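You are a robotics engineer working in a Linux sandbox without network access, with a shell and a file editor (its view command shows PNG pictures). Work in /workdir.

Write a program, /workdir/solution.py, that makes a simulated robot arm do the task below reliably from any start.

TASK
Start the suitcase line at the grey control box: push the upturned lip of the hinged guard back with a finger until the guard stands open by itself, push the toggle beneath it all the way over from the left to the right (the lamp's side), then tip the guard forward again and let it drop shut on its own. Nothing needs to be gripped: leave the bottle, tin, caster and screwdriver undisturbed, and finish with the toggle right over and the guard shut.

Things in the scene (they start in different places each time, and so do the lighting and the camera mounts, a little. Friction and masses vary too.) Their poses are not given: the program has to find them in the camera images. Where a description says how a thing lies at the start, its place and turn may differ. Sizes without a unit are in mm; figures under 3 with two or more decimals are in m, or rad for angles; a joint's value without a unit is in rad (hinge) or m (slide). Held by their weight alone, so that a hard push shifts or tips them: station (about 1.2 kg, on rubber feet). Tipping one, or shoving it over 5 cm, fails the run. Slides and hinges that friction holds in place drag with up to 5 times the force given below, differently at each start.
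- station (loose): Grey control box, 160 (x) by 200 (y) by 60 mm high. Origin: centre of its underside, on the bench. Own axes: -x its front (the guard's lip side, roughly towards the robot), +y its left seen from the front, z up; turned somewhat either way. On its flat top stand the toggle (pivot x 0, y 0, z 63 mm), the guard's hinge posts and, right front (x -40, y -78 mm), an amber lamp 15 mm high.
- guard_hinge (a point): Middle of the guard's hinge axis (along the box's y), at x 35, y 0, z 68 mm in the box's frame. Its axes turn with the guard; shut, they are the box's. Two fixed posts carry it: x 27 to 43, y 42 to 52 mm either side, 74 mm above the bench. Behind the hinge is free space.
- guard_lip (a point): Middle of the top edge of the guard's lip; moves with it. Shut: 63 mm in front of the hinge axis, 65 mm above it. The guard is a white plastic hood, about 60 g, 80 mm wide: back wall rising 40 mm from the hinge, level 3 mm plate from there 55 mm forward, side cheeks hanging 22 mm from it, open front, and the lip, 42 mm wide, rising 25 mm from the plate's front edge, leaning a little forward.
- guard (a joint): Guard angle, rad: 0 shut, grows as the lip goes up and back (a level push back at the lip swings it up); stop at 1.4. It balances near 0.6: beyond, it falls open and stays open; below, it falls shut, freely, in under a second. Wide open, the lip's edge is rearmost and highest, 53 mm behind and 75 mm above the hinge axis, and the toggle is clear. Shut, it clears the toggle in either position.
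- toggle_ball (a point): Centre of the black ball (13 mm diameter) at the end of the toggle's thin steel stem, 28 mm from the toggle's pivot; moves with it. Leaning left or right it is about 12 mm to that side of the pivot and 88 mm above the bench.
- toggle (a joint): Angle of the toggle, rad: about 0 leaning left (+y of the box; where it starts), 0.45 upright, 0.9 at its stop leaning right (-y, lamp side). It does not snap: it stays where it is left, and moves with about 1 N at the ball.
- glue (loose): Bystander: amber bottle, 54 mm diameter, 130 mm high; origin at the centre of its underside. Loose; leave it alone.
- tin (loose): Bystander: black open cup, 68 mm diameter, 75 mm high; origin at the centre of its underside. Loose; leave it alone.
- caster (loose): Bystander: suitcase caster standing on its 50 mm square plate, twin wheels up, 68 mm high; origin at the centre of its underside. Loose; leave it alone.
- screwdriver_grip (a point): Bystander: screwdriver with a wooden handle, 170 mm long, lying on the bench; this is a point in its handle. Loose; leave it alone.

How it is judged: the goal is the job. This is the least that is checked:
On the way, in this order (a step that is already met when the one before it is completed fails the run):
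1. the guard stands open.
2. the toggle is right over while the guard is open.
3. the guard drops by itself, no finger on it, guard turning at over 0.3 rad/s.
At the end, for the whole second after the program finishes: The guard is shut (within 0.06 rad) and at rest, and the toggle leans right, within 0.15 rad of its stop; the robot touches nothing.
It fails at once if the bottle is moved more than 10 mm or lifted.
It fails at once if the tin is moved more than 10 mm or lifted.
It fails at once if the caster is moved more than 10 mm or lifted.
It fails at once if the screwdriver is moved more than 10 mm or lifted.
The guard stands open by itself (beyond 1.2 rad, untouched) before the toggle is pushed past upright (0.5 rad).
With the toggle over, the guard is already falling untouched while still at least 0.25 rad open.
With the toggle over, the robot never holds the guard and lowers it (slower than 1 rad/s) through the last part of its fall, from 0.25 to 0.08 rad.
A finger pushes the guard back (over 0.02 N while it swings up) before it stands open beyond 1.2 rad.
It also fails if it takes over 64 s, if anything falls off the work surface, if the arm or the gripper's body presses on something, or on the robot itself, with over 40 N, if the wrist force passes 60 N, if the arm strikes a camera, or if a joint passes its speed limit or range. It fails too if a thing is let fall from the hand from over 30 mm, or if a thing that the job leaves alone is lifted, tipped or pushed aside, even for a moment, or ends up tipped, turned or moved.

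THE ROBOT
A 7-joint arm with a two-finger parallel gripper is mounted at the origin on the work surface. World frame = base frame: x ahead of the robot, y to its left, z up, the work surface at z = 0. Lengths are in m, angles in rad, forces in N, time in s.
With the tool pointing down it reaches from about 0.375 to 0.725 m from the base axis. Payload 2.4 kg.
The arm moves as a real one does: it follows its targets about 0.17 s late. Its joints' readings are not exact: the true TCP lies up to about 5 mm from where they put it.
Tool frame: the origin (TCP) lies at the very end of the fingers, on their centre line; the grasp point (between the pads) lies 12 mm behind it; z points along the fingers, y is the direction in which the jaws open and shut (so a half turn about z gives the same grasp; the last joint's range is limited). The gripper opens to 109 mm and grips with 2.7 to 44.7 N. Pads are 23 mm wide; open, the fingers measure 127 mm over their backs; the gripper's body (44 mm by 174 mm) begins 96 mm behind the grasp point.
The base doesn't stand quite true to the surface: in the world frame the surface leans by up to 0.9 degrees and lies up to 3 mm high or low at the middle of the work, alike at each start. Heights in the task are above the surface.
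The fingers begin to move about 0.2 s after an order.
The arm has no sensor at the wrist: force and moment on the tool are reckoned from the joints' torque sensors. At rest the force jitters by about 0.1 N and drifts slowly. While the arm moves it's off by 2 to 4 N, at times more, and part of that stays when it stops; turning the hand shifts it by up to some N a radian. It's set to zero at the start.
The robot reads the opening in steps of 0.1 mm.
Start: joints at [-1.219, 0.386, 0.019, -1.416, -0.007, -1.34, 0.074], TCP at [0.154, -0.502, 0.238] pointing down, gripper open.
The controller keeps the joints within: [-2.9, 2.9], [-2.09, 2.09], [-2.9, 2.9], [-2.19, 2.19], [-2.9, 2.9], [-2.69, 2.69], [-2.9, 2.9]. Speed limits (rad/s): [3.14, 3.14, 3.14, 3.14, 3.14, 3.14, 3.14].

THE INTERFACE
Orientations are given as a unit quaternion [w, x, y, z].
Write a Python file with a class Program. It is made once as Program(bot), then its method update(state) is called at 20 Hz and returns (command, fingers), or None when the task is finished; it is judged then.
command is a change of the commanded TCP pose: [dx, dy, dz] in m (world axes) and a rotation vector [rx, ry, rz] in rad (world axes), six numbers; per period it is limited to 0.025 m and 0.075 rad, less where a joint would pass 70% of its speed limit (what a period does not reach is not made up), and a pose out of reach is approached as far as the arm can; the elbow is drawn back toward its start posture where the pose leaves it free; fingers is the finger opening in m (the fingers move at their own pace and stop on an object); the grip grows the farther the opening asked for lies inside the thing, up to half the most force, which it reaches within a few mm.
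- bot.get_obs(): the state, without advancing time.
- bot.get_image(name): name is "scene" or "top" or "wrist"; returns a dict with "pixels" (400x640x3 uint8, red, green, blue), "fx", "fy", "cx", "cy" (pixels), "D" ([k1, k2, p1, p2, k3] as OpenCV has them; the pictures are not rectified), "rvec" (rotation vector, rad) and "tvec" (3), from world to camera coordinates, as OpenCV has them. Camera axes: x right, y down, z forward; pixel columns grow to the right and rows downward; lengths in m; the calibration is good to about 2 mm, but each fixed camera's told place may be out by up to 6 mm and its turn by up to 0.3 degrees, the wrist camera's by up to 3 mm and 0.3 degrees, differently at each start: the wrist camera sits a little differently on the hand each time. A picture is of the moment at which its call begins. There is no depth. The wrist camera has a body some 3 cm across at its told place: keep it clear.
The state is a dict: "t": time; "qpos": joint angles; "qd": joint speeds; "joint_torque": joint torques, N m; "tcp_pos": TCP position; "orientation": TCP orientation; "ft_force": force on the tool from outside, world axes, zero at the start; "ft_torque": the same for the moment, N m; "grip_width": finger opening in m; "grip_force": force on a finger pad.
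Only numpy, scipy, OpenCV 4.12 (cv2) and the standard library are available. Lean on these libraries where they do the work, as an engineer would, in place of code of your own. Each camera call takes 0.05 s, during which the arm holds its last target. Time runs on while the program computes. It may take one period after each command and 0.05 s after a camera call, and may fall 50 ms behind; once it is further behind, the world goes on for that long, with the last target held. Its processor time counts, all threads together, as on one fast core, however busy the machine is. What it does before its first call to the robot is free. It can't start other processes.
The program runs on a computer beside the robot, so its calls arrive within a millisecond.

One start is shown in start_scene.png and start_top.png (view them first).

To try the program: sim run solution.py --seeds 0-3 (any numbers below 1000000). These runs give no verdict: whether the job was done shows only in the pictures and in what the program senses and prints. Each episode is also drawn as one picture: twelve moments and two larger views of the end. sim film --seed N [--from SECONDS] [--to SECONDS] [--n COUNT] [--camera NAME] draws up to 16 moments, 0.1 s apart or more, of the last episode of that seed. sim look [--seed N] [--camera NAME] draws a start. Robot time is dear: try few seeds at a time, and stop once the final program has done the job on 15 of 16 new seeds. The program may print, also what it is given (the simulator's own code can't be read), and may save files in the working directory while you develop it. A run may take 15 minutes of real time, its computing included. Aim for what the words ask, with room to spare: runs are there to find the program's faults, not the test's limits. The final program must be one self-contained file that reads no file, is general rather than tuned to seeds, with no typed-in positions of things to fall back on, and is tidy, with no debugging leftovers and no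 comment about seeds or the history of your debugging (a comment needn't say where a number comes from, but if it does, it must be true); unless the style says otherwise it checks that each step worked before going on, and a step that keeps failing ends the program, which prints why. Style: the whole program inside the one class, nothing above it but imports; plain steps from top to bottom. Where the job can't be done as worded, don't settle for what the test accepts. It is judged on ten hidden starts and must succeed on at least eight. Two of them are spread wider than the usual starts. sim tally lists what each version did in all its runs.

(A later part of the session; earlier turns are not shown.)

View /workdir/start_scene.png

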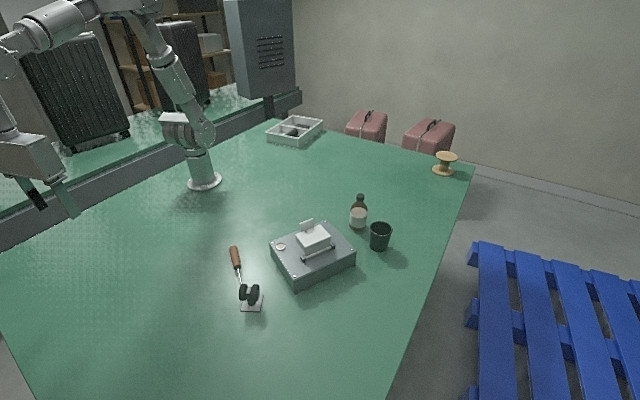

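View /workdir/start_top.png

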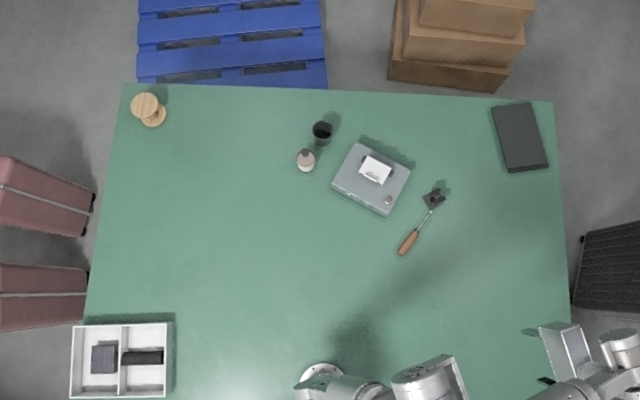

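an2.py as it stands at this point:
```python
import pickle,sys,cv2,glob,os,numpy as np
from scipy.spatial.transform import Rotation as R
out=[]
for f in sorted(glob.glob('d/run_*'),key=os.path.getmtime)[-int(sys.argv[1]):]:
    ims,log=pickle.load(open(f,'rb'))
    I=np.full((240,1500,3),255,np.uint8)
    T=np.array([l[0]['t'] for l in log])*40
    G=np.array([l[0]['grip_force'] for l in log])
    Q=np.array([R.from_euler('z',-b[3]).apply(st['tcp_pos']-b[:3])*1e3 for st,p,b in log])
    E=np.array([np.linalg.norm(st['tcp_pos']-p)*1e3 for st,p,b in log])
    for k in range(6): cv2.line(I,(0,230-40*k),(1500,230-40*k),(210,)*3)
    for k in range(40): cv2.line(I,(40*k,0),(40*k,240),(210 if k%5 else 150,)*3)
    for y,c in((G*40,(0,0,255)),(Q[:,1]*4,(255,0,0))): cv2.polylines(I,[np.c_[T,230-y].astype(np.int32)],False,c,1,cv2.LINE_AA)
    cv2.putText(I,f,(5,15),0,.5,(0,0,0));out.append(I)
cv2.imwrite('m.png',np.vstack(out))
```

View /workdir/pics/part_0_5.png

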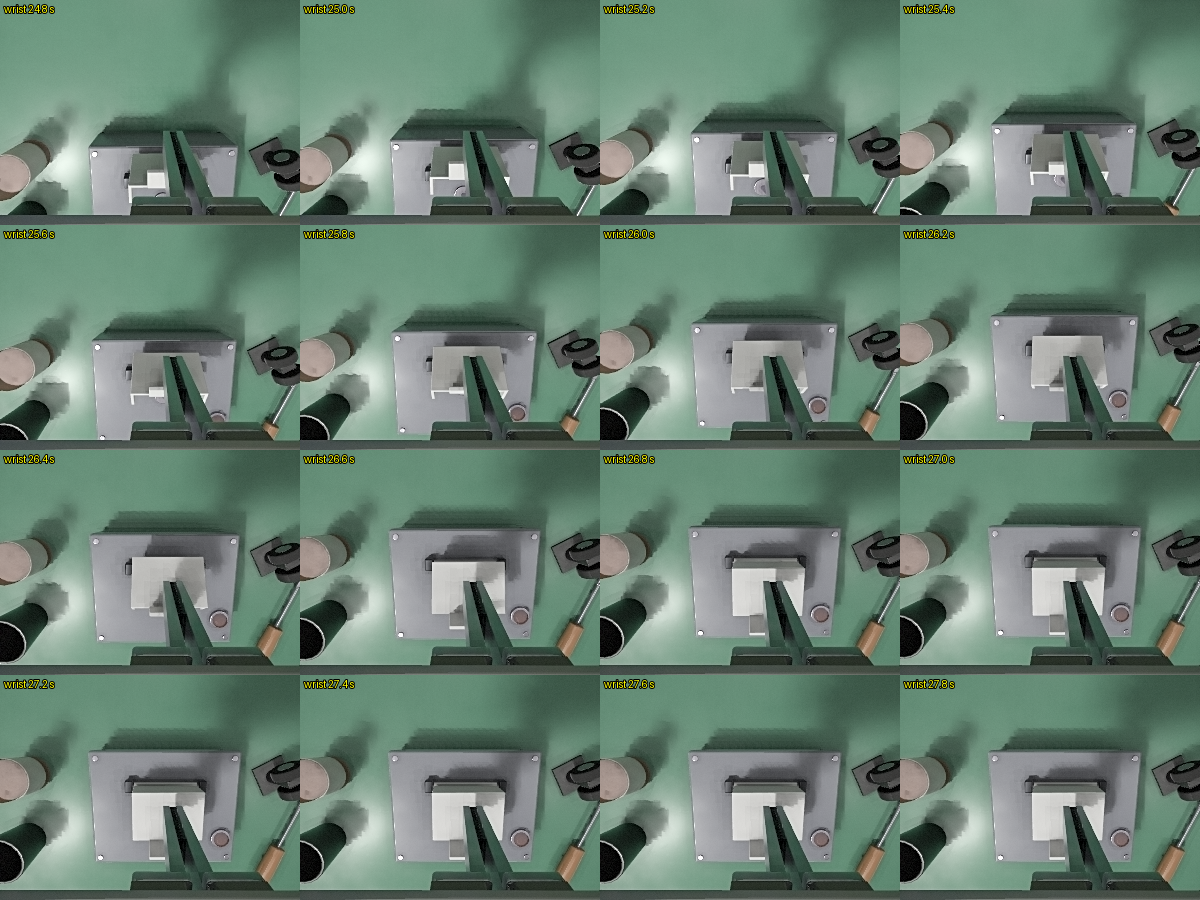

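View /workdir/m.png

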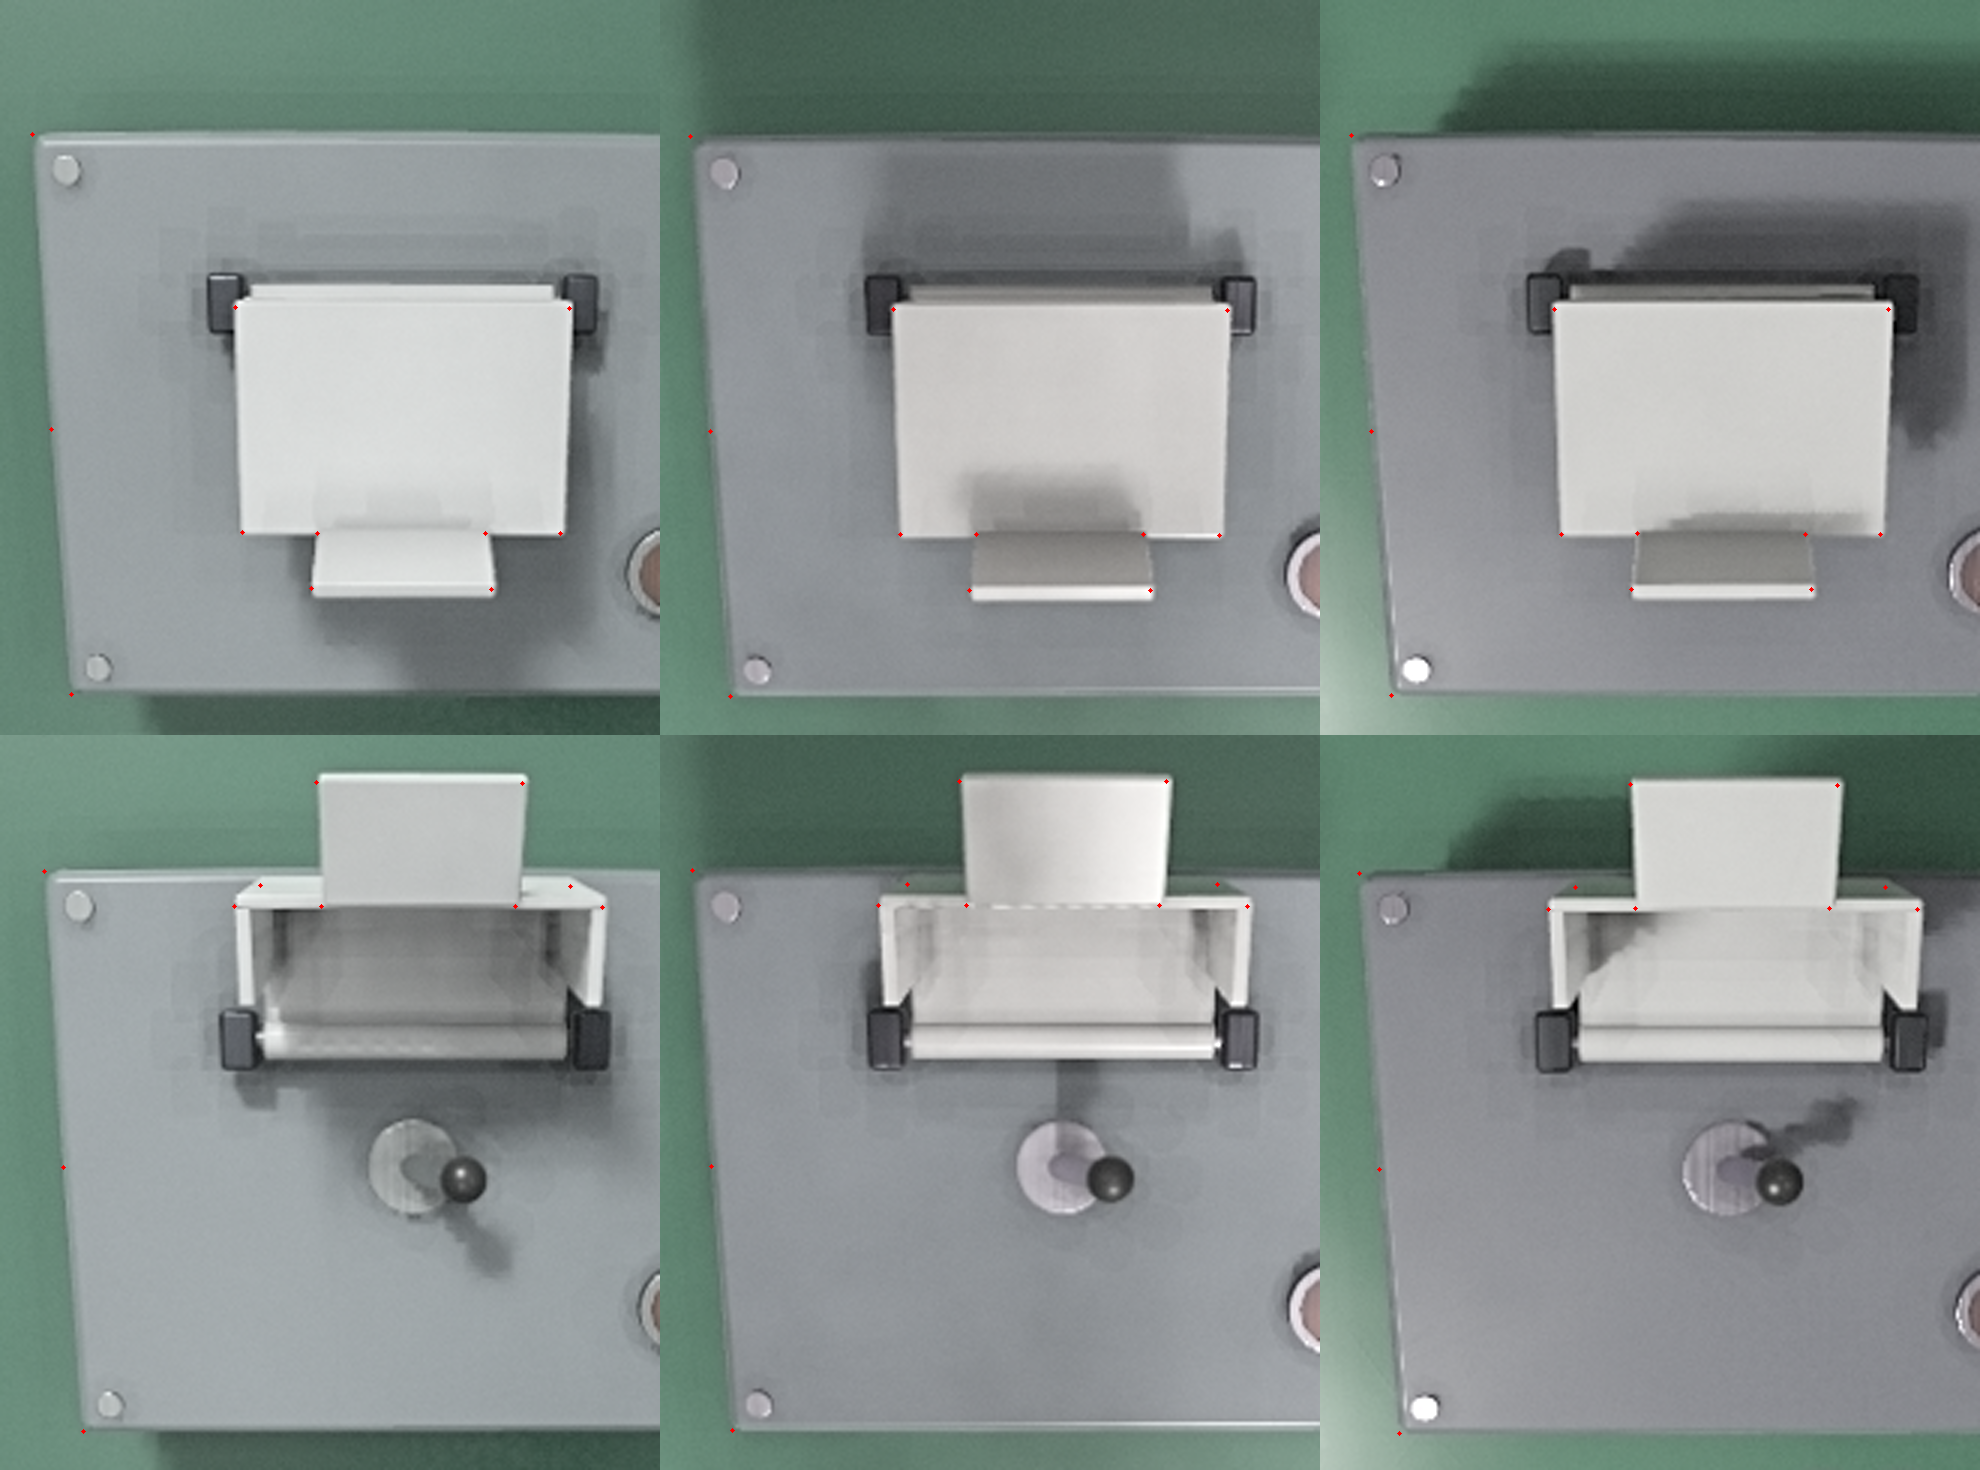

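```bash
cd /workdir; cat > solution.py <<'E'
import cv2
import numpy as np
from scipy.ndimage import gaussian_filter1d
from scipy.optimize import least_squares
from scipy.spatial.transform import Rotation


class Program:
    """Opens the guard, pushes the toggle over and tips the guard shut, all with shut fingers.

    Lengths are in m. Points are in the box's frame unless they are called world points.
    Whatever moves the arm is a generator that yields one command per period.
    """

    PERIOD = 0.05
    TRIES = 3
    FORCE_LIMIT = 25.0

    BOX_HALF = (0.08, 0.10)
    OUTLINE_HEIGHT = 0.056                       # below the top, whose edges are rounded
    HINGE = np.array([0.035, 0.0, 0.068])
    PLATE_BACK = np.array([0.0, 0.0, 0.04])      # these three: from the hinge, guard shut
    PLATE_FRONT = np.array([-0.055, 0.0, 0.04])
    LIP = np.array([-0.063, 0.0, 0.065])
    GUARD_STOP = 1.4
    PIVOT = np.array([0.0, 0.0, 0.063])
    STEM = 0.028
    BALL_RADIUS = 0.0065
    TOGGLE_STOP = 0.9

    FINGER_HALF = (0.0115, 0.009)                # shut fingertips, along the box's x and y
    VIEWPOINT = np.array([-0.04, -0.021, 0.23])  # the wrist camera sees the whole top from here
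    CLEAR_HEIGHT = 0.185                         # above the guard at any angle

    def __init__(self, bot):
        self.bot = bot
        self.state = bot.get_obs()
        self.target_pos, self.target_rot = self.tool_pose()
        self.box = None                          # world x, y, z and yaw
        self.steps = self.run()

    def update(self, state):
        self.state = state
        command = next(self.steps, None)
        return None if command is None else (command, 0.0)

    def run(self):
        """Does the job; if a step fails, says why and lifts the hand clear."""
        try:
            for command in self.job():
                if np.linalg.norm(self.state["ft_force"]) > self.FORCE_LIMIT:
                    raise RuntimeError("the hand met an unexpected force")
                yield command
        except RuntimeError as reason:
            print(f"Stopped: {reason}.")
            for _ in range(30):
                yield np.array([0, 0, 0.003, 0, 0, 0])

    def job(self):
        # 1. Find the box in the top picture, then measure it from close by.
        self.find_box()
        yield from self.move([self.VIEWPOINT], speed=0.25)
        yield from self.look()

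        # 2. Push the guard back until it stands open.
        for attempt in range(self.TRIES):
            yield from self.open_guard(extra=0.008 * attempt)
            guard, toggle = yield from self.look()
            if guard > 1.2 and toggle is not None:
                break
        else:
            raise RuntimeError("the guard does not stand open with the toggle in view")
        print(f"Guard open at {guard:.2f} rad, toggle at {toggle:.2f} rad.")

        # 3. Push the toggle over to its right stop.
        for attempt in range(self.TRIES):
            yield from self.push_toggle(toggle, feel_for_stop=attempt == 0)
            guard, toggle = yield from self.look()
            if toggle is None:
                raise RuntimeError("the toggle is out of sight after the push")
            if toggle > self.TOGGLE_STOP - 0.06:
                break
        else:
            raise RuntimeError(f"the toggle goes no farther than {toggle:.2f} rad")
        print(f"Toggle over at {toggle:.2f} rad, guard at {guard:.2f} rad.")

        # 4. Tip the guard past its balance and let it drop.
        for attempt in range(self.TRIES):
            yield from self.tip_guard(last_angle=0.44 - 0.04 * attempt)
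            guard, toggle = yield from self.look()
            if guard < 0.06 and toggle is None:
                break
        else:
            raise RuntimeError(f"the guard stays at {guard:.2f} rad")
        print(f"Guard shut at {guard:.2f} rad. Done.")

    # The steps

    def look(self):
        """Measures the box anew from above; returns the guard's and the toggle's angles."""
        for _ in range(self.TRIES):
            yield from self.go_to(self.VIEWPOINT)
            image = self.bot.get_image("wrist")
            if self.fit_box(image):
                return self.guard_angle(image), self.toggle_angle(image)
        raise RuntimeError("the wrist camera cannot make out the box")

    def open_guard(self, extra):
        """Pushes the lip back well past the balance, at first rising with it so it cannot jam."""
        lip = self.guard_points(self.LIP, 0.0)
        touch = lip[0] - self.FINGER_HALF[0]
        end = self.HINGE[0] - self.FINGER_HALF[0] + extra
        low, high = lip[2] - 0.028, lip[2] - 0.011
        yield from self.go_to([touch - 0.018, 0, self.CLEAR_HEIGHT])
        yield from self.move([[touch - 0.018, 0, low]])
        yield from self.move([[touch - 0.003, 0, low], [touch + 0.015, 0, high], [end, 0, high]],
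                             speed=0.035)
        yield from self.wait(0.4)
        yield from self.move([[end - 0.03, 0, self.CLEAR_HEIGHT]])

    def push_toggle(self, angle, feel_for_stop):
        """Sweeps the ball right, until the finger's force jumps or a little beyond the stop."""
        first = self.ball_point(angle)[1] + 0.010
        stop = self.ball_point(self.TOGGLE_STOP)[1]
        point, roll = self.pose_against_ball(first)
        yield from self.go_to([0, point[1], self.CLEAR_HEIGHT], roll=roll)
        yield from self.go_to(point, speed=0.08, roll=roll)
        drag = np.inf
        for ball_y in np.arange(first, stop - 0.009, -0.007 * self.PERIOD):
            force = self.state["grip_force"]
            if ball_y < stop + 0.005:
                drag = min(drag, force)
            if feel_for_stop and force > drag + 0.5:
                break
            point, roll = self.pose_against_ball(ball_y)
            yield self.step_to(self.to_world(point), self.hand_rotation(0.0, roll))
        yield from self.move([point + [0, 0.018, 0]], speed=0.03, roll=roll)
        yield from self.move([[0, point[1] + 0.018, self.CLEAR_HEIGHT]])

    def tip_guard(self, last_angle):
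        """Pushes the lip forward along its arc from behind, so the guard falls away from it."""
        behind = [self.FINGER_HALF[0] + 0.0015, 0, -0.015]
        arc = [self.guard_points(self.LIP, angle) + behind
               for angle in np.linspace(self.GUARD_STOP, last_angle, 12)]
        start = arc[0] + [0.015, 0, -0.003]
        # Beyond the reach of the upright hand, the fingers point a little outward.
        tilt = np.interp(np.linalg.norm(self.to_world(start)[:2]), [0.71, 0.83], [0.0, 0.4])
        yield from self.go_to([start[0], 0, self.CLEAR_HEIGHT], tilt=tilt)
        yield from self.move([start], speed=0.08, tilt=tilt)
        yield from self.move(arc, speed=0.035, tilt=tilt)
        yield from self.wait(1.0)
        yield from self.move([[arc[-1][0], 0, self.CLEAR_HEIGHT]], tilt=tilt)

    # Geometry

    def to_world(self, points):
        turn = Rotation.from_euler("z", self.box[3]).as_matrix()
        return np.asarray(points) @ turn.T + self.box[:3]

    def guard_points(self, points, angle):
        return self.HINGE + Rotation.from_euler("y", angle).apply(points)

    def ball_point(self, angle):
        lean = angle - self.TOGGLE_STOP / 2
        return self.PIVOT + self.STEM * np.array([0.0, -np.sin(lean), np.cos(lean)])

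    def pose_against_ball(self, ball_y):
        """TCP point and roll that lay a finger's back against the left side of the ball.

        The finger leans over with the toggle: that keeps its tip off the stem, and presses
        the box onto its feet.
        """
        roll = np.interp(ball_y, [-0.012, 0.008], [0.3, 0.0])
        overlap = np.interp(abs(ball_y), [0.0, 0.012], [0.009, 0.011])
        height = self.PIVOT[2] + np.sqrt(self.STEM ** 2 - min(abs(ball_y), 0.013) ** 2)
        offset = [0, self.BALL_RADIUS + self.FINGER_HALF[1], -overlap]
        return Rotation.from_euler("x", roll).apply(offset) + [0, ball_y, height], roll

    def outline_distance(self, x, y, yaw):
        """How far world offsets from the box's centre lie outside its outline."""
        back = x * np.cos(yaw) + y * np.sin(yaw)
        left = y * np.cos(yaw) - x * np.sin(yaw)
        return np.maximum(abs(back) - self.BOX_HALF[0], abs(left) - self.BOX_HALF[1])

    # Motion

    def tool_pose(self):
        rot = Rotation.from_quat(np.roll(self.state["orientation"], -1))
        return np.array(self.state["tcp_pos"]), rot

    def hand_rotation(self, tilt, roll):
        """Square to the box, pointing down; tilt swings the fingertips back, roll to the left."""
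        return Rotation.from_euler("ZYX", [self.box[3], -tilt, np.pi + roll])

    def step_to(self, world_pos, rot):
        command = np.r_[world_pos - self.target_pos, (rot * self.target_rot.inv()).as_rotvec()]
        self.target_pos, self.target_rot = world_pos, rot
        return command

    def wait(self, seconds):
        for _ in range(round(seconds / self.PERIOD)):
            yield np.zeros(6)

    def move(self, points, speed=0.12, tilt=0.0, roll=0.0):
        """Leads the TCP through the points at the given mean speed, easing in and out."""
        path = np.vstack([self.target_pos, self.to_world(points)])
        along = np.r_[0.0, np.cumsum(np.linalg.norm(np.diff(path, axis=0), axis=1))]
        first = self.target_rot
        turn = (self.hand_rotation(tilt, roll) * first.inv()).as_rotvec()
        seconds = max(along[-1] / speed, np.linalg.norm(turn) / 0.6, 0.3)
        for u in np.linspace(0, 1, int(seconds / self.PERIOD) + 2)[1:]:
            share = u * u * (3 - 2 * u)
            pos = np.array([np.interp(share * along[-1], along, axis) for axis in path.T])
            yield self.step_to(pos, Rotation.from_rotvec(share * turn) * first)

    def go_to(self, point, **manner):
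        """Moves to a point in free space, settles and checks that the hand got there."""
        for _ in range(self.TRIES):
            yield from self.move([point], **manner)
            yield from self.wait(0.5)
            pos, rot = self.tool_pose()
            if (np.linalg.norm(pos - self.target_pos) < 0.005
                    and (rot * self.target_rot.inv()).magnitude() < 0.03):
                return
            self.target_pos, self.target_rot = pos, rot
        raise RuntimeError("the arm does not reach its target")

    # Vision

    @staticmethod
    def sample(image, channel, world_points):
        """The channel's values where the camera sees a two-dimensional array of world points."""
        camera = np.array([[image["fx"], 0, image["cx"]], [0, image["fy"], image["cy"]], [0, 0, 1]])
        pixels, _ = cv2.projectPoints(world_points.reshape(-1, 3), np.asarray(image["rvec"]),
                                      np.asarray(image["tvec"]), camera, np.asarray(image["D"]))
        pixels = pixels.reshape(*world_points.shape[:2], 2).astype(np.float32)
        return cv2.remap(channel, pixels, None, cv2.INTER_LINEAR, borderMode=cv2.BORDER_REPLICATE)

    @staticmethod
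    def greenness(colours):
        return (colours @ np.array([-0.5, 1.0, -0.5])).astype(np.float32)

    @staticmethod
    def lightness(colours):
        return np.log(colours.mean(axis=2, dtype=np.float32) + 8)

    def find_box(self):
        """Searches the top picture for a box-sized grey rectangle with green bench around it."""
        cell = 0.004
        x, y = np.mgrid[0.25:0.9:cell, -0.55:0.55:cell]
        plane = np.dstack([x, y, np.full_like(x, self.OUTLINE_HEIGHT)])
        u, v = np.mgrid[-38:39, -38:39] * cell
        for _ in range(self.TRIES):
            image = self.bot.get_image("top")
            green = self.sample(image, self.greenness(np.log(image["pixels"] + 8.0)), plane)
            grey = np.clip(1 - green / (0.6 * np.median(green)), 0, 1)
            matches = []
            for yaw in np.radians(np.arange(-70, 71, 2.5)):
                distance = self.outline_distance(u, v, yaw)
                inside, around = distance < 0, (distance > 0) & (distance < 0.02)
                scores = cv2.filter2D(grey, -1, inside / inside.sum() - around / around.sum())
                best = scores.argmax()
                matches.append((scores.flat[best], x.flat[best], y.flat[best], 0.0, yaw))
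            score, *pose = max(matches)
            if score > 0.3:
                self.box = np.array(pose)
                return
        raise RuntimeError("the top camera cannot find the box")

    def fit_box(self, image):
        """Fits the box's pose to its grey-to-green outline; returns whether the fit is good."""
        hx, hy = self.BOX_HALF
        span = np.linspace(-0.88, 0.88, 30)
        probes = [([-hx, s * hy], [-1, 0]) for s in span]
        for side in (-1, 1):
            probes += [([s * hx, side * hy], [0, side]) for s in span]
            # The open guard hides the middle of the rear edge.
            probes += [([hx, side * s * hy], [1, 0]) for s in np.linspace(0.6, 0.9, 10)]
        spots, normals = np.array(probes).transpose(1, 0, 2)
        lines = spots[:, None] + np.arange(-0.025, 0.025, 0.00025)[:, None] * normals[:, None]
        lines = self.to_world(np.dstack([lines, np.full(lines.shape[:2], self.OUTLINE_HEIGHT)]))
        green = self.sample(image, self.greenness(image["pixels"]), lines)
        edges = lines[np.arange(len(lines)), gaussian_filter1d(green, 6, order=1).argmax(axis=1)]
        eye = -Rotation.from_rotvec(image["rvec"]).inv().apply(image["tvec"])
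        rays = edges - eye

        def misfit(box):
            hits = eye + rays * (box[2] + self.OUTLINE_HEIGHT - eye[2]) / rays[:, 2:] - box[:3]
            return self.outline_distance(hits[:, 0], hits[:, 1], box[3])

        fit = least_squares(misfit, self.box, loss="soft_l1", f_scale=0.001)
        fit = least_squares(misfit, fit.x, loss="cauchy", f_scale=0.001)
        good = np.mean(abs(fit.fun) < 0.002) > 0.7 and abs(fit.x[2]) < 0.02
        if good:
            self.box = fit.x
        return good

    def guard_angle(self, image):
        """The angle at which the edges of the guard's plate and lip best match the picture."""
        angles = np.arange(-0.1, self.GUARD_STOP + 0.15, 0.01)
        back, left, _ = np.eye(3)
        probes = []
        for angle in angles:
            rear, front, lip = self.guard_points([self.PLATE_BACK, self.PLATE_FRONT, self.LIP], angle)
            outward = back * np.sign(lip[0] - self.HINGE[0])
            rim = lip + 0.0015 * outward
            edges = [(rim - 0.021 * left, rim + 0.021 * left, outward)]
            for side in (left, -left):
                edges.append((front + 0.021 * side, lip + 0.021 * side, side))
                edges.append((rear + 0.04 * side, front + 0.04 * side, side))
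            probes.append(edges)
        starts, ends, normals = np.array(probes).transpose(2, 0, 1, 3).reshape(3, -1, 1, 3)
        spots = starts + np.linspace(0.15, 0.85, 8)[:, None] * (ends - starts)
        light = self.lightness(image["pixels"])
        inner, outer = (self.sample(image, light, self.to_world(spots + gap * normals))
                        for gap in (-0.0012, 0.0012))
        contrast = abs(inner - outer).mean(axis=1).reshape(len(angles), -1)
        return angles[np.sqrt(contrast).sum(axis=1).argmax()]

    def toggle_angle(self, image):
        """The angle at which the ball best matches a dark disc; None if it is hidden."""
        angles = np.arange(-0.15, self.TOGGLE_STOP + 0.15, 0.01)
        shifts = np.arange(-4, 5)[:, None] * [0.0005, 0, 0]
        centres = np.concatenate([self.ball_point(angle) + shifts for angle in angles])[:, None]
        around = np.linspace(0, 2 * np.pi, 20, endpoint=False)
        ring = self.BALL_RADIUS * np.c_[np.cos(around), np.sin(around), np.zeros_like(around)]
        light = self.lightness(image["pixels"])
        inner, outer = (self.sample(image, light, self.to_world(centres + scale * ring))
                        for scale in (0.8, 1.15))
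        contrast = (outer - inner).mean(axis=1)
        return angles[contrast.argmax() // len(shifts)] if contrast.max() > 0.2 else None
E
cat > off.py <<'E'
import pickle,glob,numpy as np,time
from solution import Program as P
s=P.__new__(P)
for f in sorted(glob.glob('d/run_*')):
    ims,log=pickle.load(open(f,'rb'))
    for i in(1,3,6,7):
        s.box=ims[i][3];im=ims[i][1];t=time.process_time();print(s.fit_box(im),s.box.round(4),round(s.guard_angle(im),2),s.toggle_angle(im),round(time.process_time()-t,2))
E
python3 off.py
```

```text
True [ 0.4418  0.135   0.0043 -0.1825] 0.02 None 0.09
True [ 0.4418  0.1351  0.0043 -0.1814] 1.4 0.040000000000000174 0.05
True [ 0.4407  0.131   0.0042 -0.1817] 1.4 0.9200000000000009 0.07
True [ 0.4408  0.131   0.0043 -0.1818] 0.02 None 0.08
True [ 0.6062 -0.0512  0.0037 -0.396 ] 0.07 None 0.08
True [ 0.6063 -0.0511  0.0039 -0.3954] 1.38 0.030000000000000165 0.08
True [ 0.6059 -0.0516  0.0038 -0.3957] 1.38 0.9100000000000009 0.08
True [ 0.6059 -0.0516  0.0038 -0.3958] 0.07 None 0.07
True [ 6.111e-01  1.842e-01  3.000e-04 -2.723e-01] 0.06 None 0.06
True [ 6.111e-01  1.843e-01  4.000e-04 -2.710e-01] 1.38 0.05000000000000018 0.06
True [ 6.094e-01  1.811e-01  5.000e-04 -2.714e-01] 1.38 0.9300000000000009 0.06
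True [ 6.094e-01  1.811e-01  4.000e-04 -2.713e-01] 0.08 None 0.06
```

```bash
cd /workdir; sed -i 's/contrast = abs(inner - outer).mean(axis=1).reshape/contrast = (inner - outer).mean(axis=1).clip(0).reshape/; s/"""The angle at which the edges of the guard.s plate and lip best match the picture."""/"""The angle at which the outline of the guard stands out lightest in the picture."""/' solution.py; python3 off.py
```

```text
True [ 0.4418  0.135   0.0043 -0.1825] 0.02 None 0.08
True [ 0.4418  0.1351  0.0043 -0.1814] 1.4 0.040000000000000174 0.08
True [ 0.4407  0.131   0.0042 -0.1817] 1.4 0.9200000000000009 0.08
True [ 0.4408  0.131   0.0043 -0.1818] 0.02 None 0.07
True [ 0.6062 -0.0512  0.0037 -0.396 ] -0.0 None 0.08
True [ 0.6063 -0.0511  0.0039 -0.3954] 1.38 0.030000000000000165 0.08
True [ 0.6059 -0.0516  0.0038 -0.3957] 1.38 0.9100000000000009 0.08
True [ 0.6059 -0.0516  0.0038 -0.3958] -0.0 None 0.08
True [ 6.111e-01  1.842e-01  3.000e-04 -2.723e-01] -0.0 None 0.06
True [ 6.111e-01  1.843e-01  4.000e-04 -2.710e-01] 1.38 0.05000000000000018 0.05
True [ 6.094e-01  1.811e-01  5.000e-04 -2.714e-01] 1.38 0.9300000000000009 0.05
True [ 6.094e-01  1.811e-01  4.000e-04 -2.713e-01] -0.0 None 0.05
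```

```bash
cd /workdir; cat solution.py wrap.txt | sed 's/\[0.71, 0.83\], \[0.0, 0.4\]/[0.71, 0.83], [0.33, 0.4]/; s/^            self.box = fit.x/            self.box = fit.x; print((fit.x*1e3).round(1))/' > dev.py; sim run dev.py --seeds 7-9; python3 an2.py 3
```

View /workdir/m.png

```text
seed 7: ran (30.81 s, 0.16 s of it while the program computed)
  peaks (forces smoothed over 0.04 s; joint_speed as a share of its limit): {'wrist_N': 5.67, 'joint_speed': 0.32}
  printed:
    [ 441.8  135.     4.2 -182. ]
    [ 441.8  135.2    4.2 -181.6]
    Guard open at 1.40 rad, toggle at 0.03 rad.
    [ 441.9  135.1    4.2 -181.3]
    Toggle over at 0.92 rad, guard at 1.40 rad.
    [ 441.8  135.2    4.2 -181.5]
    Guard shut at 0.02 rad. Done.
    key -0.0137
seed 8: ran (31.0 s, 0.1 s of it while the program computed)
  peaks (forces smoothed over 0.04 s; joint_speed as a share of its limit): {'wrist_N': 6.35, 'joint_speed': 0.36}
  printed:
    [503.2 186.8   3.4 247.2]
    [503.2 186.9   3.6 248. ]
    Guard open at 1.38 rad, toggle at 0.04 rad.
    [503.2 186.9   3.8 247.8]
    Toggle over at 0.92 rad, guard at 1.38 rad.
    [503.2 187.    3.7 248.4]
    Guard shut at -0.00 rad. Done.
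    key 0.0662
seed 9: ran (30.37 s, 0.17 s of it while the program computed)
  peaks (forces smoothed over 0.04 s; joint_speed as a share of its limit): {'wrist_N': 5.68, 'joint_speed': 0.36}
  printed:
    [ 597.1  150.5    2.6 -122.6]
    [ 597.3  150.5    2.9 -122.6]
    Guard open at 1.37 rad, toggle at 0.13 rad.
    [ 597.2  150.6    2.9 -122.1]
    Toggle over at 0.92 rad, guard at 1.38 rad.
    [ 597.3  150.6    2.8 -122.8]
    Guard shut at -0.01 rad. Done.
    key 0.0529
seed 7 drawn, picture: /workdir/pics/film_14_7.png
seed 8 drawn, picture: /workdir/pics/film_14_8.png
seed 9 drawn, picture: /workdir/pics/film_14_9.png
3 run
```

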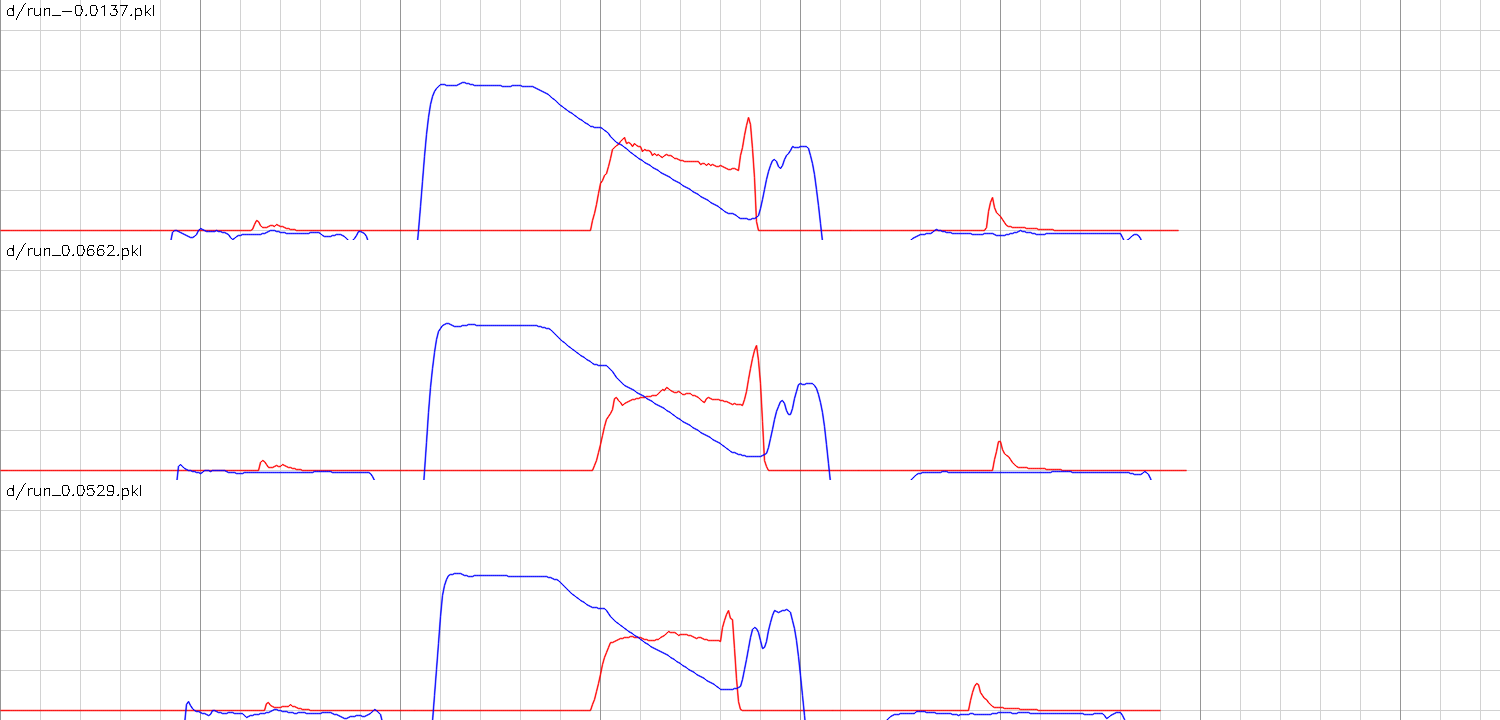

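```bash
cd /workdir; python3 - <<'E'
import pickle,glob,numpy as np
from scipy.spatial.transform import Rotation as R
for f in sorted(glob.glob('d/run_*')):
    ims,log=pickle.load(open(f,'rb'))
    st,p,b=[l for l in log if l[0]['grip_force']>0][-1]
    face=st['tcp_pos']+R.from_quat(np.roll(st['orientation'],-1)).apply([-.013,0,-.012])
    q=R.from_euler('z',-b[3]).apply(face-b[:3]);print(f,st['t'],'last contact at guard angle',round(.77+np.arcsin((q[0]-.035)/.0905),2))
E
sim run solution.py --seeds 100-107
```

```text
d/run_-0.0137.pkl 26.3083 last contact at guard angle 0.58
d/run_0.0042.pkl 25.6 last contact at guard angle 0.55
d/run_0.0529.pkl 25.9167 last contact at guard angle 0.56
d/run_0.0662.pkl 26.5 last contact at guard angle 0.58
d/run_0.0792.pkl 26.325 last contact at guard angle 0.56
seed 100: ran (30.37 s, 0.12 s of it while the program computed)
  peaks (forces smoothed over 0.04 s; joint_speed as a share of its limit): {'wrist_N': 3.68, 'joint_speed': 0.24}
  printed:
    Guard open at 1.38 rad, toggle at 0.16 rad.
    Toggle over at 0.91 rad, guard at 1.38 rad.
    Guard shut at -0.00 rad. Done.
seed 101: ran (30.57 s, 0.12 s of it while the program computed)
  peaks (forces smoothed over 0.04 s; joint_speed as a share of its limit): {'wrist_N': 7.05, 'joint_speed': 0.23}
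  printed:
    Guard open at 1.38 rad, toggle at 0.02 rad.
    Toggle over at 0.92 rad, guard at 1.38 rad.
    Guard shut at -0.00 rad. Done.
seed 102: ran (30.33 s, 0.18 s of it while the program computed)
  peaks (forces smoothed over 0.04 s; joint_speed as a share of its limit): {'wrist_N': 7.74, 'joint_speed': 0.23}
  printed:
    Guard open at 1.40 rad, toggle at 0.03 rad.
    Toggle over at 0.90 rad, guard at 1.40 rad.
    Guard shut at 0.01 rad. Done.
seed 103: ran (29.77 s, 0.07 s of it while the program computed)
  peaks (forces smoothed over 0.04 s; joint_speed as a share of its limit): {'wrist_N': 6.24, 'joint_speed': 0.21}
  printed:
    Guard open at 1.38 rad, toggle at 0.01 rad.
    Toggle over at 0.91 rad, guard at 1.38 rad.
    Guard shut at 0.01 rad. Done.
seed 104: ran (30.83 s, 0.08 s of it while the program computed)
  peaks (forces smoothed over 0.04 s; joint_speed as a share of its limit): {'wrist_N': 7.02, 'joint_speed': 0.28}
  printed:
    Guard open at 1.38 rad, toggle at 0.04 rad.
    Toggle over at 0.90 rad, guard at 1.39 rad.
    Guard shut at 0.01 rad. Done.
seed 105: ran (29.89 s, 0.09 s of it while the program computed)
  peaks (forces smoothed over 0.04 s; joint_speed as a share of its limit): {'wrist_N': 7.55, 'joint_speed': 0.23}
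  printed:
    Guard open at 1.39 rad, toggle at 0.11 rad.
    Toggle over at 0.92 rad, guard at 1.40 rad.
    Guard shut at 0.01 rad. Done.
seed 106: ran (29.76 s, 0.06 s of it while the program computed)
  peaks (forces smoothed over 0.04 s; joint_speed as a share of its limit): {'wrist_N': 6.36, 'joint_speed': 0.14}
  printed:
    Guard open at 1.38 rad, toggle at 0.04 rad.
    Toggle over at 0.91 rad, guard at 1.38 rad.
    Guard shut at -0.01 rad. Done.
seed 107: ran (30.61 s, 0.11 s of it while the program computed)
  peaks (forces smoothed over 0.04 s; joint_speed as a share of its limit): {'wrist_N': 6.36, 'joint_speed': 0.19}
  printed:
    Guard open at 1.37 rad, toggle at 0.15 rad.
    Toggle over at 0.92 rad, guard at 1.37 rad.
    Guard shut at -0.01 rad. Done.
seed 100 drawn, picture: /workdir/pics/film_22_100.png
seed 101 drawn, picture: /workdir/pics/film_22_101.png
seed 102 drawn, picture: /workdir/pics/film_22_102.png
seed 103 drawn, picture: /workdir/pics/film_22_103.png
seed 104 drawn, picture: /workdir/pics/film_22_104.png
seed 105 drawn, picture: /workdir/pics/film_22_105.png
seed 106 drawn, picture: /workdir/pics/film_22_106.png
seed 107 drawn, picture: /workdir/pics/film_22_107.png
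8 run
```

```bash
cd /workdir; sim run solution.py --seeds 108-115; sim tally; python3 - <<'E'
import cv2,glob,numpy as np
T=[]
for s in range(100,116):
    I=cv2.imread(glob.glob(f'pics/film_*_{s}.png')[0])
    c=lambda r,k:cv2.resize(I[r*225+55:r*225+175,k*300+80:k*300+230],(250,200),interpolation=cv2.INTER_CUBIC)
    T.append(np.hstack([c(0,0),c(1,2),c(2,3),cv2.resize(I[675:,:600],(266,200),interpolation=cv2.INTER_AREA)]))
cv2.imwrite('m.png',np.hstack([np.vstack(T[:8]),np.vstack(T[8:])]))
E
```

View /workdir/m.png

```text
seed 108: ran (30.4 s, 0.15 s of it while the program computed)
  peaks (forces smoothed over 0.04 s; joint_speed as a share of its limit): {'wrist_N': 6.14, 'joint_speed': 0.23}
  printed:
    Guard open at 1.40 rad, toggle at 0.11 rad.
    Toggle over at 0.92 rad, guard at 1.40 rad.
    Guard shut at 0.01 rad. Done.
seed 109: ran (30.05 s, 0.1 s of it while the program computed)
  peaks (forces smoothed over 0.04 s; joint_speed as a share of its limit): {'wrist_N': 7.66, 'joint_speed': 0.23}
  printed:
    Guard open at 1.38 rad, toggle at 0.02 rad.
    Toggle over at 0.91 rad, guard at 1.38 rad.
    Guard shut at -0.00 rad. Done.
seed 110: ran (30.61 s, 0.11 s of it while the program computed)
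  peaks (forces smoothed over 0.04 s; joint_speed as a share of its limit): {'wrist_N': 3.06, 'joint_speed': 0.21}
  printed:
    Guard open at 1.37 rad, toggle at 0.16 rad.
    Toggle over at 0.92 rad, guard at 1.37 rad.
    Guard shut at -0.00 rad. Done.
seed 111: ran (30.16 s, 0.11 s of it while the program computed)
  peaks (forces smoothed over 0.04 s; joint_speed as a share of its limit): {'wrist_N': 3.66, 'joint_speed': 0.2}
  printed:
    Guard open at 1.38 rad, toggle at 0.09 rad.
    Toggle over at 0.92 rad, guard at 1.37 rad.
    Guard shut at -0.01 rad. Done.
seed 112: ran (30.22 s, 0.07 s of it while the program computed)
  peaks (forces smoothed over 0.04 s; joint_speed as a share of its limit): {'wrist_N': 5.72, 'joint_speed': 0.23}
  printed:
    Guard open at 1.40 rad, toggle at 0.06 rad.
    Toggle over at 0.92 rad, guard at 1.40 rad.
    Guard shut at 0.01 rad. Done.
seed 113: ran (29.5 s, 0.15 s of it while the program computed)
  peaks (forces smoothed over 0.04 s; joint_speed as a share of its limit): {'wrist_N': 7.73, 'joint_speed': 0.19}
  printed:
    Guard open at 1.38 rad, toggle at 0.02 rad.
    Toggle over at 0.89 rad, guard at 1.37 rad.
    Guard shut at -0.01 rad. Done.
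seed 114: ran (29.52 s, 0.12 s of it while the program computed)
  peaks (forces smoothed over 0.04 s; joint_speed as a share of its limit): {'wrist_N': 5.3, 'joint_speed': 0.16}
  printed:
    Guard open at 1.39 rad, toggle at 0.13 rad.
    Toggle over at 0.91 rad, guard at 1.40 rad.
    Guard shut at 0.01 rad. Done.
seed 115: ran (30.06 s, 0.11 s of it while the program computed)
  peaks (forces smoothed over 0.04 s; joint_speed as a share of its limit): {'wrist_N': 4.79, 'joint_speed': 0.25}
  printed:
    Guard open at 1.40 rad, toggle at 0.07 rad.
    Toggle over at 0.91 rad, guard at 1.40 rad.
    Guard shut at -0.00 rad. Done.
seed 108 drawn, picture: /workdir/pics/film_30_108.png
seed 109 drawn, picture: /workdir/pics/film_30_109.png
seed 110 drawn, picture: /workdir/pics/film_30_110.png
seed 111 drawn, picture: /workdir/pics/film_30_111.png
seed 112 drawn, picture: /workdir/pics/film_30_112.png
seed 113 drawn, picture: /workdir/pics/film_30_113.png
seed 114 drawn, picture: /workdir/pics/film_30_114.png
seed 115 drawn, picture: /workdir/pics/film_30_115.png
8 run
version 1, dump.py: 6 runs, on seeds 0-5; peak wrist force 0 N, highest fall 0 mm, largest shift of a thing to be left alone 0 mm
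version 2, ex.py: 1 runs, on seeds 5; peak wrist force 1 N, highest fall 0 mm, largest shift of a thing to be left alone 0 mm
version 3, dev.py: 1 runs, on seeds 5; peak wrist force 8 N, highest fall 0 mm, largest shift of a thing to be left alone 0 mm
version 4, dev.py: 3 runs, on seeds 5-7; peak wrist force 10 N, highest fall 0 mm, largest shift of a thing to be left alone 0 mm
version 5, dev.py: 3 runs, on seeds 7-9; peak wrist force 6 N, highest fall 0 mm, largest shift of a thing to be left alone 0 mm
version 6, solution.py as it stands: 16 runs, on seeds 100-115; peak wrist force 8 N, highest fall 0 mm, largest shift of a thing to be left alone 0 mm
```

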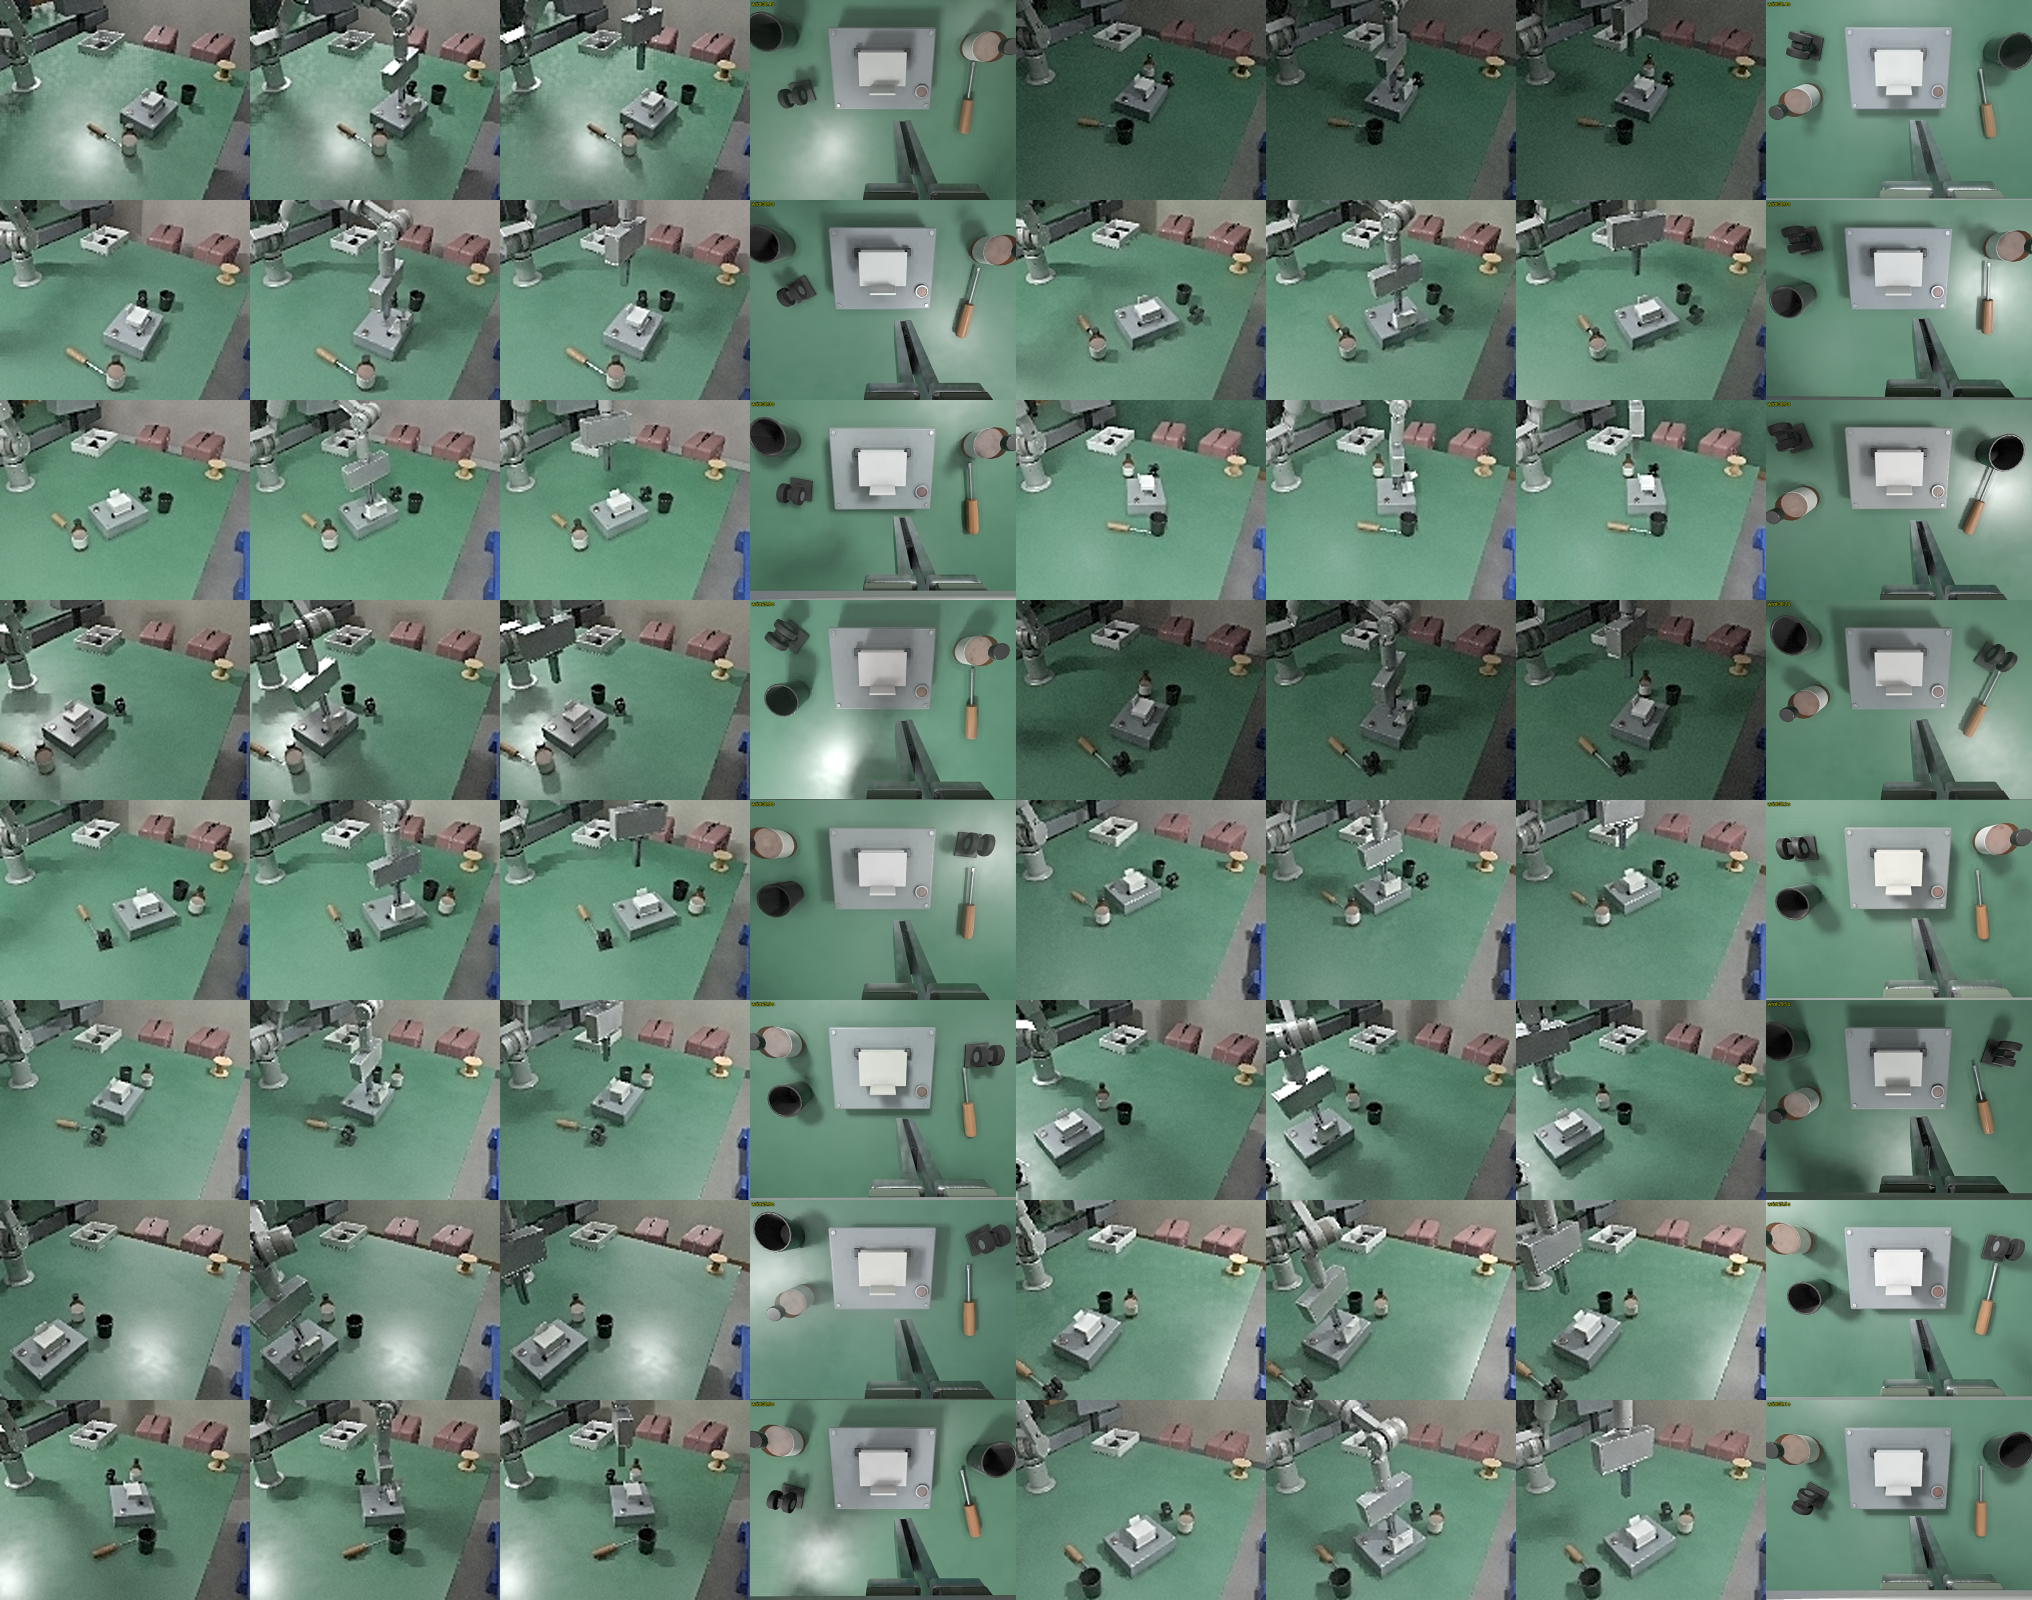

